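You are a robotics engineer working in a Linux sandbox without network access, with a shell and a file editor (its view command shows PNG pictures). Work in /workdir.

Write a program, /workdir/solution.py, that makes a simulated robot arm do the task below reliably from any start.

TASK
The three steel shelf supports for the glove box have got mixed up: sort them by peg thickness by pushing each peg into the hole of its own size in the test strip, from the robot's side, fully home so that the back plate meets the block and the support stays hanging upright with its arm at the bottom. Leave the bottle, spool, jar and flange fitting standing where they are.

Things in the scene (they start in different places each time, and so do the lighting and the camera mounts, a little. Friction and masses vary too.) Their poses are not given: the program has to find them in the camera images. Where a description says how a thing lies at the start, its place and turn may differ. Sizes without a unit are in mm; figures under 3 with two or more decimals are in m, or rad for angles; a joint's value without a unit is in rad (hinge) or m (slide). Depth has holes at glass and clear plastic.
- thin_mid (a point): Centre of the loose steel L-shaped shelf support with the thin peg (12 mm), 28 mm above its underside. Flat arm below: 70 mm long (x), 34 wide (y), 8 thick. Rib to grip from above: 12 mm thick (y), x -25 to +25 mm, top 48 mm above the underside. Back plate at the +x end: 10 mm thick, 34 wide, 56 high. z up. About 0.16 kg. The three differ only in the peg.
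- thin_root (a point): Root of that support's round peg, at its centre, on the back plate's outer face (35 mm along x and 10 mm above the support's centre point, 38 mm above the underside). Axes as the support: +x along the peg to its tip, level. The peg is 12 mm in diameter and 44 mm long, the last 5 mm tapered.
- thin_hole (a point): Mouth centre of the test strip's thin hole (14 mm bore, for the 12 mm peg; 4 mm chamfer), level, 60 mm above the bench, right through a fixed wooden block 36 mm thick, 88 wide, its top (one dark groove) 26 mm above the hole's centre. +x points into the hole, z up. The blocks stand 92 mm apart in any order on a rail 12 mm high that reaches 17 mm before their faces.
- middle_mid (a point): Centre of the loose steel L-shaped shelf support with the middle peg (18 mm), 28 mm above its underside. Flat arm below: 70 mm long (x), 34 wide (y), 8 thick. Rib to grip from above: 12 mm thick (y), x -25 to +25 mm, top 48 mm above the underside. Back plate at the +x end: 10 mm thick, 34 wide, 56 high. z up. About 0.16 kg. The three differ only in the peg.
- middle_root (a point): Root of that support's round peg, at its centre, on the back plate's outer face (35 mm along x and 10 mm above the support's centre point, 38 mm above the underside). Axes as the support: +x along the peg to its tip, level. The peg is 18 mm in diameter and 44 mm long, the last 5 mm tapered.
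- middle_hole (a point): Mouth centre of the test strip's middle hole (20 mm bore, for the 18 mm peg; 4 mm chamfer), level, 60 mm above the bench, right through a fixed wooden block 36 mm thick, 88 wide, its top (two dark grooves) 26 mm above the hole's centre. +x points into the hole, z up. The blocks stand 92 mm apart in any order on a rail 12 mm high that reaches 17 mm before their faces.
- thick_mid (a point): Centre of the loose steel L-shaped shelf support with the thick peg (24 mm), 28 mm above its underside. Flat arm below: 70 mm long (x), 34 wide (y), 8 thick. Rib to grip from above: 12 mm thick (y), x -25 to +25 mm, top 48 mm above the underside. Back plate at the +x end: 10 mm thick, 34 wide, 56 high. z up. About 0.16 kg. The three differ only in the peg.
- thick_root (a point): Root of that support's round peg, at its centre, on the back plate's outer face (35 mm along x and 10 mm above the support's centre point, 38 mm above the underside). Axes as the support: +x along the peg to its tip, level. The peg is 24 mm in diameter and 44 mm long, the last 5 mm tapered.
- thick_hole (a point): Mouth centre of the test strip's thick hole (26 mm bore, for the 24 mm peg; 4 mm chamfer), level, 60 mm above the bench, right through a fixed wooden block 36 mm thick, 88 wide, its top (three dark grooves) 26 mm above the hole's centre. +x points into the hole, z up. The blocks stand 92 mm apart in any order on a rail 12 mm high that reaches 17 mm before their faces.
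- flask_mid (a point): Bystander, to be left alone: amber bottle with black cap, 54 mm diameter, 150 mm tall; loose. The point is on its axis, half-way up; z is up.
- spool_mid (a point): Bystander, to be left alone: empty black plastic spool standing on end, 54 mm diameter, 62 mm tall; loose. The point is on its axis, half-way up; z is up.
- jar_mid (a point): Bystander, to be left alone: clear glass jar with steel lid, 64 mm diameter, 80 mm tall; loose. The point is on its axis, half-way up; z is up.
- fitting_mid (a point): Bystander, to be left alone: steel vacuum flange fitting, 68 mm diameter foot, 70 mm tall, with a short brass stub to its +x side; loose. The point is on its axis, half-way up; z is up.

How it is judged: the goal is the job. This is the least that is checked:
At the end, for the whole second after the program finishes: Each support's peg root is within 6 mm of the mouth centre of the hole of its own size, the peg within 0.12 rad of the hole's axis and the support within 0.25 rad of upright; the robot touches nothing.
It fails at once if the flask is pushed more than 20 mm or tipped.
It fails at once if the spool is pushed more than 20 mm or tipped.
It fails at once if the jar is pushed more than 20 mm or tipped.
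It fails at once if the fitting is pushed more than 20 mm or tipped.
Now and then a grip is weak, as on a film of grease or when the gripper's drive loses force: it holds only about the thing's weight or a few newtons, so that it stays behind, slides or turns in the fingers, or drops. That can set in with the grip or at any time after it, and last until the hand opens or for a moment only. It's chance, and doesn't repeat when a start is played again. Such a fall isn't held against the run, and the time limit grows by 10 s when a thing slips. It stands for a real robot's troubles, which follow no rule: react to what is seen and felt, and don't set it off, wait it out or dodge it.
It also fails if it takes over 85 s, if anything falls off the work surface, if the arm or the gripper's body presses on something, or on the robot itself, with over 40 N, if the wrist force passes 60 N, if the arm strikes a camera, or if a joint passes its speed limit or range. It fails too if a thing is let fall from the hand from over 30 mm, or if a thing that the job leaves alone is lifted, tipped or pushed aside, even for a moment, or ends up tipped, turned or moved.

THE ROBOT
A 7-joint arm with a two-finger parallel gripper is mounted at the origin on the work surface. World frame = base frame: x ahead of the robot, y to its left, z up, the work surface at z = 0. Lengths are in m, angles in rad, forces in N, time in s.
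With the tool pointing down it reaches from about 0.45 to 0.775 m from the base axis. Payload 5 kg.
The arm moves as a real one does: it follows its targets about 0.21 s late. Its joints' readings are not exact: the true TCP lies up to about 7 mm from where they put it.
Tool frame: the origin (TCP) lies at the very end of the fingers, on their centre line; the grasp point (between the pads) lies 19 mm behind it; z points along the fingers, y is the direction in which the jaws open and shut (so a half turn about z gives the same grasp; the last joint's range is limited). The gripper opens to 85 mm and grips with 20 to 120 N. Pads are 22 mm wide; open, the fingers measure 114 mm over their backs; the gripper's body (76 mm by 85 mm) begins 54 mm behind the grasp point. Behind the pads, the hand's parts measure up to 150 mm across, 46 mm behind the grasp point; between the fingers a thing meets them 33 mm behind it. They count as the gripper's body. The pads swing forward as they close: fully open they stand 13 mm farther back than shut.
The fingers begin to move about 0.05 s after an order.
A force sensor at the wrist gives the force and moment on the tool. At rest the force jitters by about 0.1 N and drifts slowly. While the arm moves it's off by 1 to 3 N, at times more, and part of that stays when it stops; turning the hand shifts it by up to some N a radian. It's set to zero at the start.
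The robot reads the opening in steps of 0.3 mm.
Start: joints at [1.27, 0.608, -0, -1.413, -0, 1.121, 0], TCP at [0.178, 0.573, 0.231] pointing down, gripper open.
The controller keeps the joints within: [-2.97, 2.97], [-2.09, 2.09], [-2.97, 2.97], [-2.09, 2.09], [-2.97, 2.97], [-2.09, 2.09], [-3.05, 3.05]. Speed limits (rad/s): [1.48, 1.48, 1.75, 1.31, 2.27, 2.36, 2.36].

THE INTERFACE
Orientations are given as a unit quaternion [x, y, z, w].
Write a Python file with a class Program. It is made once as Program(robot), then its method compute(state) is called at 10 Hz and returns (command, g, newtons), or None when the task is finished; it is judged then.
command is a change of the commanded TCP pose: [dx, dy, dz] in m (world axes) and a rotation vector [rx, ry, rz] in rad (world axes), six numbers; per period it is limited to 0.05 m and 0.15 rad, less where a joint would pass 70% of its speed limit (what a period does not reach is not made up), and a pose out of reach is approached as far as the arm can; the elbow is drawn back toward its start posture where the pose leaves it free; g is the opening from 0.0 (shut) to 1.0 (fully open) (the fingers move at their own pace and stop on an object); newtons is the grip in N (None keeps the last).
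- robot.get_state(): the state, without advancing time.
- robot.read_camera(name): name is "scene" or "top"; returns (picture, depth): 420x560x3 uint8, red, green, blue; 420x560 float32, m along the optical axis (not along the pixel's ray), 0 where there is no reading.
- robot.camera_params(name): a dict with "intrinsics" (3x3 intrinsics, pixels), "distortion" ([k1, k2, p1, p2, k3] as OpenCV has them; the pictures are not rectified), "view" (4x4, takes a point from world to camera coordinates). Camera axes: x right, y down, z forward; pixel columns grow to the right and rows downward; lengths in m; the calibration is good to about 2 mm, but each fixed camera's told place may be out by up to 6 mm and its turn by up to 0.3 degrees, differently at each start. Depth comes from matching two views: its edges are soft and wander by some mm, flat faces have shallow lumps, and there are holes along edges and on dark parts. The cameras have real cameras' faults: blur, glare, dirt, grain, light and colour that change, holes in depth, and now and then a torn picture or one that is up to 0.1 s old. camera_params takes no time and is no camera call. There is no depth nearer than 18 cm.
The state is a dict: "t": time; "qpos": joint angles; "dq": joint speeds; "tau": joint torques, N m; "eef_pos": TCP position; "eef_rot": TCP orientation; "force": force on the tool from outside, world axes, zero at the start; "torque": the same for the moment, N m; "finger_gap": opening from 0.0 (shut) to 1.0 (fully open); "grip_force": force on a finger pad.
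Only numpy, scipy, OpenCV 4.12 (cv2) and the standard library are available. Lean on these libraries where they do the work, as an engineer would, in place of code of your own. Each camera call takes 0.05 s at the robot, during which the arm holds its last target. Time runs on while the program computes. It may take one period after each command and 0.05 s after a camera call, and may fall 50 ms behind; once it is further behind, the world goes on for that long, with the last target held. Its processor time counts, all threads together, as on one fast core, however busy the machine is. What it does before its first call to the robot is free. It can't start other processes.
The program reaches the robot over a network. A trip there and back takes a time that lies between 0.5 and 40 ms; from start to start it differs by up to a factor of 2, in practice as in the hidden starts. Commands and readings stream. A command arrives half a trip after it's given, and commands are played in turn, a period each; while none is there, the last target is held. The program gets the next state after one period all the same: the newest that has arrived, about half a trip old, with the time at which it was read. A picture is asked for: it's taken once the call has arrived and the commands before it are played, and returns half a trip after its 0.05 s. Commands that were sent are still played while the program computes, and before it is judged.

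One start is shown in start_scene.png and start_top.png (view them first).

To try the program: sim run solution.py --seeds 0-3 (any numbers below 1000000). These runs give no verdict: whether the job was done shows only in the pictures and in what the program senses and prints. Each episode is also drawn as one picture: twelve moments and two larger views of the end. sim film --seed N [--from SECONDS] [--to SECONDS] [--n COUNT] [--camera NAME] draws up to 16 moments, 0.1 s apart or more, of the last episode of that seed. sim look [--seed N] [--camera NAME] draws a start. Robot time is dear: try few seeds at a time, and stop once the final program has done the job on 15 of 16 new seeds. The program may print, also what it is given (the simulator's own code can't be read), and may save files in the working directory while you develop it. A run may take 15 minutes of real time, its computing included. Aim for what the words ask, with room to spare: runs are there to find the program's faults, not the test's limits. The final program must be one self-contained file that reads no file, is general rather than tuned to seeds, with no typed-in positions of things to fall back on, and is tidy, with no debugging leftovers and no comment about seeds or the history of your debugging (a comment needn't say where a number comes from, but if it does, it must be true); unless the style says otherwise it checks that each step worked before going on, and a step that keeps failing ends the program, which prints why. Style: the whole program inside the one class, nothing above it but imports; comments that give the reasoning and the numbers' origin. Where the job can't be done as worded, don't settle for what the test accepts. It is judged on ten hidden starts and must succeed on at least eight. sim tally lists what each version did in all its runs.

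```bash
cd /workdir; ls -la; sim --help; nproc; python3 -c "import sys; print(sys.version)"; pip list 2>/dev/null
```

View /workdir/start_scene.png

View /workdir/start_top.png

```text
total 508
drwxr-xr-x  3 agent agent   4096 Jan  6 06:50 .
drwxr-xr-x 23 root  root    4096 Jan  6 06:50 ..
drwxr-xr-x  2 agent agent   4096 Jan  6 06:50 pics
-rw-r--r--  1 agent agent 288988 Jan  1  1970 start_scene.png
-rw-r--r--  1 agent agent 214225 Jan  1  1970 start_top.png
usage: sim [-h] {run,look,film,tally} ...

positional arguments:
  {run,look,film,tally}

options:
  -h, --help            show this help message and exit
4
3.13.15 (main, Aug  5 2026, 12:25:43) [GCC 15.3.0]
```

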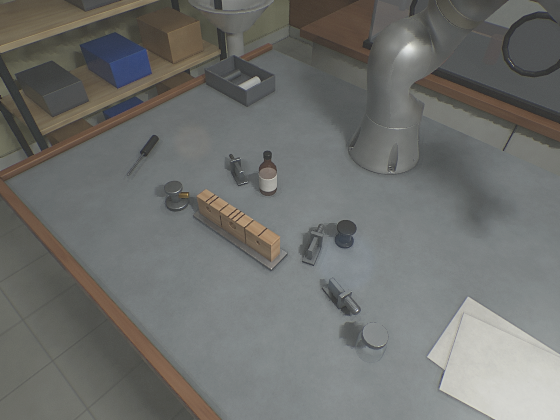

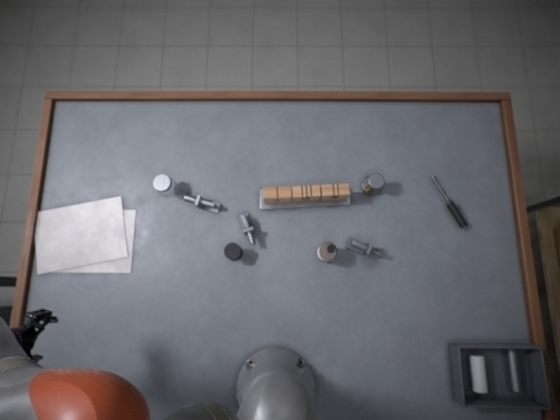

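```bash
cd /workdir; for c in run look film tally; do sim $c --help; done; ls pics; python3 -c "
import numpy,scipy,cv2;print(numpy.__version__,scipy.__version__,cv2.__version__)
import matplotlib"; sim tally
```

```text
usage: sim run [-h] [--seeds SEEDS] [--film] program

positional arguments:
  program

options:
  -h, --help     show this help message and exit
  --seeds SEEDS
  --film
usage: sim look [-h] [--seed SEED] [--camera CAMERA]

options:
  -h, --help       show this help message and exit
  --seed SEED
  --camera CAMERA
usage: sim film [-h] [--seed SEED] [--from START] [--to STOP] [--n N]
                [--camera CAMERA]

options:
  -h, --help       show this help message and exit
  --seed SEED
  --from START
  --to STOP
  --n N
  --camera CAMERA
usage: sim tally [-h] [program]

positional arguments:
  program

options:
  -h, --help  show this help message and exit
2.3.5 1.16.1 4.12.0
no runs yet
Traceback (most recent call last):
  File "<string>", line 3, in <module>
    import matplotlib
ModuleNotFoundError: No module named 'matplotlib'
```

```bash
cd /workdir; mkdir -p data; cat > cap.py <<'E'
import numpy as np, pickle, time, os
class Program:
    def __init__(s, robot): s.r=robot
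    def compute(s, st):
        d={'st':st}
        for c in ('top','scene'):
            d[c+'_p']=s.r.camera_params(c)
            d[c]=[s.r.read_camera(c) for _ in range(8)]
        d['st2']=s.r.get_state()
        n='data/cap_%d.pkl'%(time.time()*1000)
        pickle.dump(d,open(n,'wb'))
        print(n,st,d['top_p'],d['scene_p'],d['st2']['t'])
        return None
E
time sim run cap.py --seeds 0-5; ls data pics
```

```text
seed 0: ran (2.62 s)
  peaks (forces smoothed over 0.04 s; joint_speed as a share of its limit): {'wrist_N': 0.03, 'joint_speed': 0.0}
  printed:
    data/cap_1799218274832.pkl {'t': 0.0, 'qpos': array([ 1.26999318e+00,  6.07796312e-01,  1.31628922e-05, -1.41319697e+00,
           -9.91447071e-10,  1.12058372e+00,  1.28824125e-05]), 'dq': array([-0.00385853, -0.00114404, -0.00314708,  0.00036974,  0.00168981,
            0.00592026,  0.00068291]), 'tau': array([-3.23904243e-03, -5.84957567e+01, -4.45275420e-01,  2.38245588e+01,
           -6.33471499e-01,  2.22030306e-02,  3.88676959e-03]), 'eef_pos': array([0.17776365, 0.57305614, 0.2313244 ]), 'eef_rot': array([ 8.05074336e-01,  5.93173932e-01,  4.07119644e-06, -7.66759197e-06]), 'force': array([0., 0., 0.]), 'torque': array([-0.00235917, -0.001526  , -0.00354856]), 'grip_force': 0.0, 'finger_gap': 1.0001405152224825} {'intrinsics': array([[373.12333333,   0.        , 279.5       ],
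           [  0.        , 373.12333333, 209.5       ],
           [  0.        ,   0.        ,   1.        ]]), 'distortion': array([-0.05,  0.06,  0.  ,  0.  ,  0.  ]), 'view': array([[-0.00728423, -0.99997207,  0.00167335, -0.00587604],
           [-0.98026672,  0.00681009, -0.19756209,  0.53420065],
           [ 0.19754518, -0.00307942, -0.98028895,  1.1234649 ],
           [ 0.        ,  0.        ,  0.        ,  1.        ]])} {'intrinsics': array([[403.15333333,   0.        , 281.7225    ],
           [  0.        , 403.27583333, 209.98416667],
           [  0.        ,   0.        ,   1.        ]]), 'distortion': array([0., 0., 0., 0., 0.]), 'view': array([[-0.65363083,  0.75677305,  0.00782909,  0.32882859],
           [ 0.57280986,  0.50144844, -0.64841216, -0.24530888],
           [-0.49462673, -0.41933759, -0.76124922,  1.41797824],
           [ 0.        ,  0.        ,  0.        ,  1.        ]])} 1.3
seed 1: ran (2.56 s)
  peaks (forces smoothed over 0.04 s; joint_speed as a share of its limit): {'wrist_N': 0.03, 'joint_speed': 0.0}
  printed:
    data/cap_1799218275099.pkl {'t': 0.0, 'qpos': array([ 1.27000147e+00,  6.07803909e-01,  1.60249559e-06, -1.41320523e+00,
            2.34068076e-06,  1.12060564e+00, -3.50232196e-06]), 'dq': array([-0.00330538,  0.00026078,  0.00406991,  0.00364218,  0.00216464,
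            0.00304895,  0.00176665]), 'tau': array([-2.67505990e-03, -5.84915601e+01, -4.43257978e-01,  2.38295543e+01,
           -6.29733252e-01,  2.38148059e-02,  3.82106266e-03]), 'eef_pos': array([0.17776116, 0.57304492, 0.23131687]), 'eef_rot': array([ 8.05070134e-01,  5.93179634e-01, -9.80157880e-06,  5.34459215e-06]), 'force': array([0., 0., 0.]), 'torque': array([ 0.00350175, -0.00801185,  0.00237039]), 'grip_force': 0.0, 'finger_gap': 1.0001405152224825} {'intrinsics': array([[373.12333333,   0.        , 279.5       ],
           [  0.        , 373.12333333, 209.5       ],
           [  0.        ,   0.        ,   1.        ]]), 'distortion': array([-0.05,  0.06,  0.  ,  0.  ,  0.  ]), 'view': array([[-4.11443093e-02, -9.99109102e-01, -9.38872673e-03,
             2.77351758e-02],
           [-9.77790501e-01,  4.21955478e-02, -2.05293136e-01,
             5.29758212e-01],
           [ 2.05506403e-01,  7.33563546e-04, -9.78655496e-01,
             1.14331461e+00],
           [ 0.00000000e+00,  0.00000000e+00,  0.00000000e+00,
             1.00000000e+00]])} {'intrinsics': array([[403.15333333,   0.        , 281.7225    ],
           [  0.        , 403.27583333, 209.98416667],
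           [  0.        ,   0.        ,   1.        ]]), 'distortion': array([0., 0., 0., 0., 0.]), 'view': array([[-0.62633787,  0.77952969,  0.00585911,  0.30979239],
           [ 0.58828014,  0.4775772 , -0.65256915, -0.26311132],
           [-0.51149521, -0.40528198, -0.75770652,  1.38963831],
           [ 0.        ,  0.        ,  0.        ,  1.        ]])} 1.25
seed 2: ran (2.63 s)
  peaks (forces smoothed over 0.04 s; joint_speed as a share of its limit): {'wrist_N': 0.03, 'joint_speed': 0.0}
  printed:
    data/cap_1799218274047.pkl {'t': 0.0, 'qpos': array([ 1.27001262e+00,  6.07804193e-01,  6.93394455e-06, -1.41319775e+00,
           -6.67805909e-06,  1.12061229e+00,  2.02211091e-06]), 'dq': array([ 0.00228225,  0.00177004,  0.00225263, -0.00238799,  0.00169767,
            0.00111883,  0.00059734]), 'tau': array([-3.31475009e-03, -5.84954121e+01, -4.49530077e-01,  2.38245130e+01,
           -6.32321805e-01,  2.24878456e-02, -6.52479642e-04]), 'eef_pos': array([0.17775465, 0.57304853, 0.23131939]), 'eef_rot': array([ 8.05066002e-01,  5.93185243e-01, -8.07712168e-06,  7.22636527e-06]), 'force': array([0., 0., 0.]), 'torque': array([ 0.0008819 ,  0.00460095, -0.00250585]), 'grip_force': 0.0, 'finger_gap': 1.0001405152224825} {'intrinsics': array([[373.12333333,   0.        , 279.5       ],
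           [  0.        , 373.12333333, 209.5       ],
           [  0.        ,   0.        ,   1.        ]]), 'distortion': array([-0.05,  0.06,  0.  ,  0.  ,  0.  ]), 'view': array([[-0.11091975, -0.99382694,  0.00219393,  0.05142384],
           [-0.97329016,  0.10818065, -0.20249252,  0.53510722],
           [ 0.20100518, -0.02459575, -0.97928135,  1.14879576],
           [ 0.        ,  0.        ,  0.        ,  1.        ]])} {'intrinsics': array([[403.15333333,   0.        , 281.7225    ],
           [  0.        , 403.27583333, 209.98416667],
           [  0.        ,   0.        ,   1.        ]]), 'distortion': array([0., 0., 0., 0., 0.]), 'view': array([[-0.64686081,  0.76244569, -0.01573731,  0.34821549],
           [ 0.57989258,  0.4783707 , -0.65945892, -0.25536373],
           [-0.49527334, -0.43570408, -0.75157585,  1.41900555],
           [ 0.        ,  0.        ,  0.        ,  1.        ]])} 1.3167
seed 3: ran (2.68 s, 0.05 s of it while the program computed)
  peaks (forces smoothed over 0.04 s; joint_speed as a share of its limit): {'wrist_N': 0.03, 'joint_speed': 0.0}
  printed:
    data/cap_1799218273268.pkl {'t': 0.0, 'qpos': array([ 1.27000459e+00,  6.07802701e-01, -1.34552449e-06, -1.41319869e+00,
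            1.34974222e-05,  1.12060127e+00,  4.63601531e-06]), 'dq': array([ 0.00030772,  0.00251661, -0.00076079, -0.00150725, -0.00013499,
           -0.00212398,  0.00010405]), 'tau': array([ 9.45857900e-04, -5.84936200e+01, -4.47339096e-01,  2.38206805e+01,
           -6.32430908e-01,  2.49236376e-02,  4.69690385e-03]), 'eef_pos': array([0.17775944, 0.57305023, 0.23131995]), 'eef_rot': array([ 8.05073781e-01,  5.93174685e-01, -7.40609031e-06, -1.61343690e-06]), 'force': array([0., 0., 0.]), 'torque': array([-0.00233057, -0.00323991, -0.00495439]), 'grip_force': 0.0, 'finger_gap': 1.0001405152224825} {'intrinsics': array([[373.12333333,   0.        , 279.5       ],
           [  0.        , 373.12333333, 209.5       ],
           [  0.        ,   0.        ,   1.        ]]), 'distortion': array([-0.05,  0.06,  0.  ,  0.  ,  0.  ]), 'view': array([[ 0.02309138, -0.9997135 , -0.00630179,  0.0053246 ],
           [-0.98497536, -0.02167096, -0.17132983,  0.51554473],
           [ 0.17114418,  0.01016335, -0.98519357,  1.16300519],
           [ 0.        ,  0.        ,  0.        ,  1.        ]])} {'intrinsics': array([[403.15333333,   0.        , 281.7225    ],
           [  0.        , 403.27583333, 209.98416667],
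           [  0.        ,   0.        ,   1.        ]]), 'distortion': array([0., 0., 0., 0., 0.]), 'view': array([[-0.64337442,  0.76552728, -0.00611061,  0.3456305 ],
           [ 0.58165977,  0.48362533, -0.65404774, -0.25589757],
           [-0.49773614, -0.42435188, -0.75642859,  1.41467485],
           [ 0.        ,  0.        ,  0.        ,  1.        ]])} 1.3083
seed 4: ran (2.74 s)
  peaks (forces smoothed over 0.04 s; joint_speed as a share of its limit): {'wrist_N': 0.03, 'joint_speed': 0.0}
  printed:
    data/cap_1799218282951.pkl {'t': 0.0, 'qpos': array([ 1.27000342e+00,  6.07804258e-01,  4.59314082e-06, -1.41319204e+00,
            4.06985967e-06,  1.12060071e+00, -1.33525942e-05]), 'dq': array([-1.16949105e-03, -1.25721860e-03, -1.75090653e-03,  1.26187485e-03,
            1.31580722e-03, -5.80099948e-04,  9.42378026e-05]), 'tau': array([-1.80873963e-03, -5.84988084e+01, -4.48872657e-01,  2.38252826e+01,
           -6.34339978e-01,  2.80125388e-02, -1.66909714e-03]), 'eef_pos': array([0.17776025, 0.57305324, 0.23132141]), 'eef_rot': array([ 8.05066129e-01,  5.93185071e-01, -3.61804501e-06, -1.23905660e-06]), 'force': array([0., 0., 0.]), 'torque': array([ 0.00920237, -0.00660953,  0.00988229]), 'grip_force': 0.0, 'finger_gap': 1.0001405152224825} {'intrinsics': array([[373.12333333,   0.        , 279.5       ],
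           [  0.        , 373.12333333, 209.5       ],
           [  0.        ,   0.        ,   1.        ]]), 'distortion': array([-0.05,  0.06,  0.  ,  0.  ,  0.  ]), 'view': array([[ 0.09105247, -0.99583959,  0.00359958, -0.03895208],
           [-0.97421518, -0.0898234 , -0.20696992,  0.53195095],
           [ 0.20643217,  0.01533836, -0.97834068,  1.14589741],
           [ 0.        ,  0.        ,  0.        ,  1.        ]])} {'intrinsics': array([[403.15333333,   0.        , 281.7225    ],
           [  0.        , 403.27583333, 209.98416667],
           [  0.        ,   0.        ,   1.        ]]), 'distortion': array([0., 0., 0., 0., 0.]), 'view': array([[-0.62672663,  0.77922407, -0.0048553 ,  0.29922988],
           [ 0.58176533,  0.4637479 , -0.66819681, -0.24453447],
           [-0.51842341, -0.42160138, -0.74396871,  1.43343117],
           [ 0.        ,  0.        ,  0.        ,  1.        ]])} 1.425
seed 5: ran (2.72 s)
  peaks (forces smoothed over 0.04 s; joint_speed as a share of its limit): {'wrist_N': 0.03, 'joint_speed': 0.0}
  printed:
    data/cap_1799218282603.pkl {'t': 0.0, 'qpos': array([ 1.27000521e+00,  6.07795468e-01,  2.43770063e-06, -1.41321133e+00,
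            5.64457562e-06,  1.12059029e+00, -1.58632885e-05]), 'dq': array([-0.00193117, -0.00293055,  0.00113601,  0.00031077,  0.00153239,
           -0.00459326, -0.00209894]), 'tau': array([-5.83626179e-05, -5.84998277e+01, -4.45026439e-01,  2.38187489e+01,
           -6.35097258e-01,  2.14456353e-02,  5.59932457e-03]), 'eef_pos': array([0.17775854, 0.57304866, 0.23131973]), 'eef_rot': array([ 8.05065581e-01,  5.93185814e-01, -3.70670694e-06, -1.28979217e-06]), 'force': array([0., 0., 0.]), 'torque': array([-0.00077771,  0.00208167,  0.00333694]), 'grip_force': 0.0, 'finger_gap': 1.0001405152224825} {'intrinsics': array([[373.12333333,   0.        , 279.5       ],
           [  0.        , 373.12333333, 209.5       ],
           [  0.        ,   0.        ,   1.        ]]), 'distortion': array([-0.05,  0.06,  0.  ,  0.  ,  0.  ]), 'view': array([[-1.60050501e-02, -9.99737828e-01,  1.63741831e-02,
             1.10473653e-03],
           [-9.80952973e-01,  1.25295008e-02, -1.93840851e-01,
             5.24611092e-01],
           [ 1.93584871e-01, -1.91647361e-02, -9.80896330e-01,
             1.13907654e+00],
           [ 0.00000000e+00,  0.00000000e+00,  0.00000000e+00,
             1.00000000e+00]])} {'intrinsics': array([[403.15333333,   0.        , 281.7225    ],
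           [  0.        , 403.27583333, 209.98416667],
           [  0.        ,   0.        ,   1.        ]]), 'distortion': array([0., 0., 0., 0., 0.]), 'view': array([[-0.67086066,  0.74141854,  0.01563705,  0.36058648],
           [ 0.55454427,  0.51554728, -0.65321639, -0.23465187],
           [-0.49236838, -0.42954574, -0.7570098 ,  1.40366715],
           [ 0.        ,  0.        ,  0.        ,  1.        ]])} 1.4
6 run
data:
cap_1799218273268.pkl
cap_1799218274047.pkl
cap_1799218274832.pkl
cap_1799218275099.pkl
cap_1799218282603.pkl
cap_1799218282951.pkl

pics:

real	0m20.813s
user	0m0.028s
sys	0m0.004s
```

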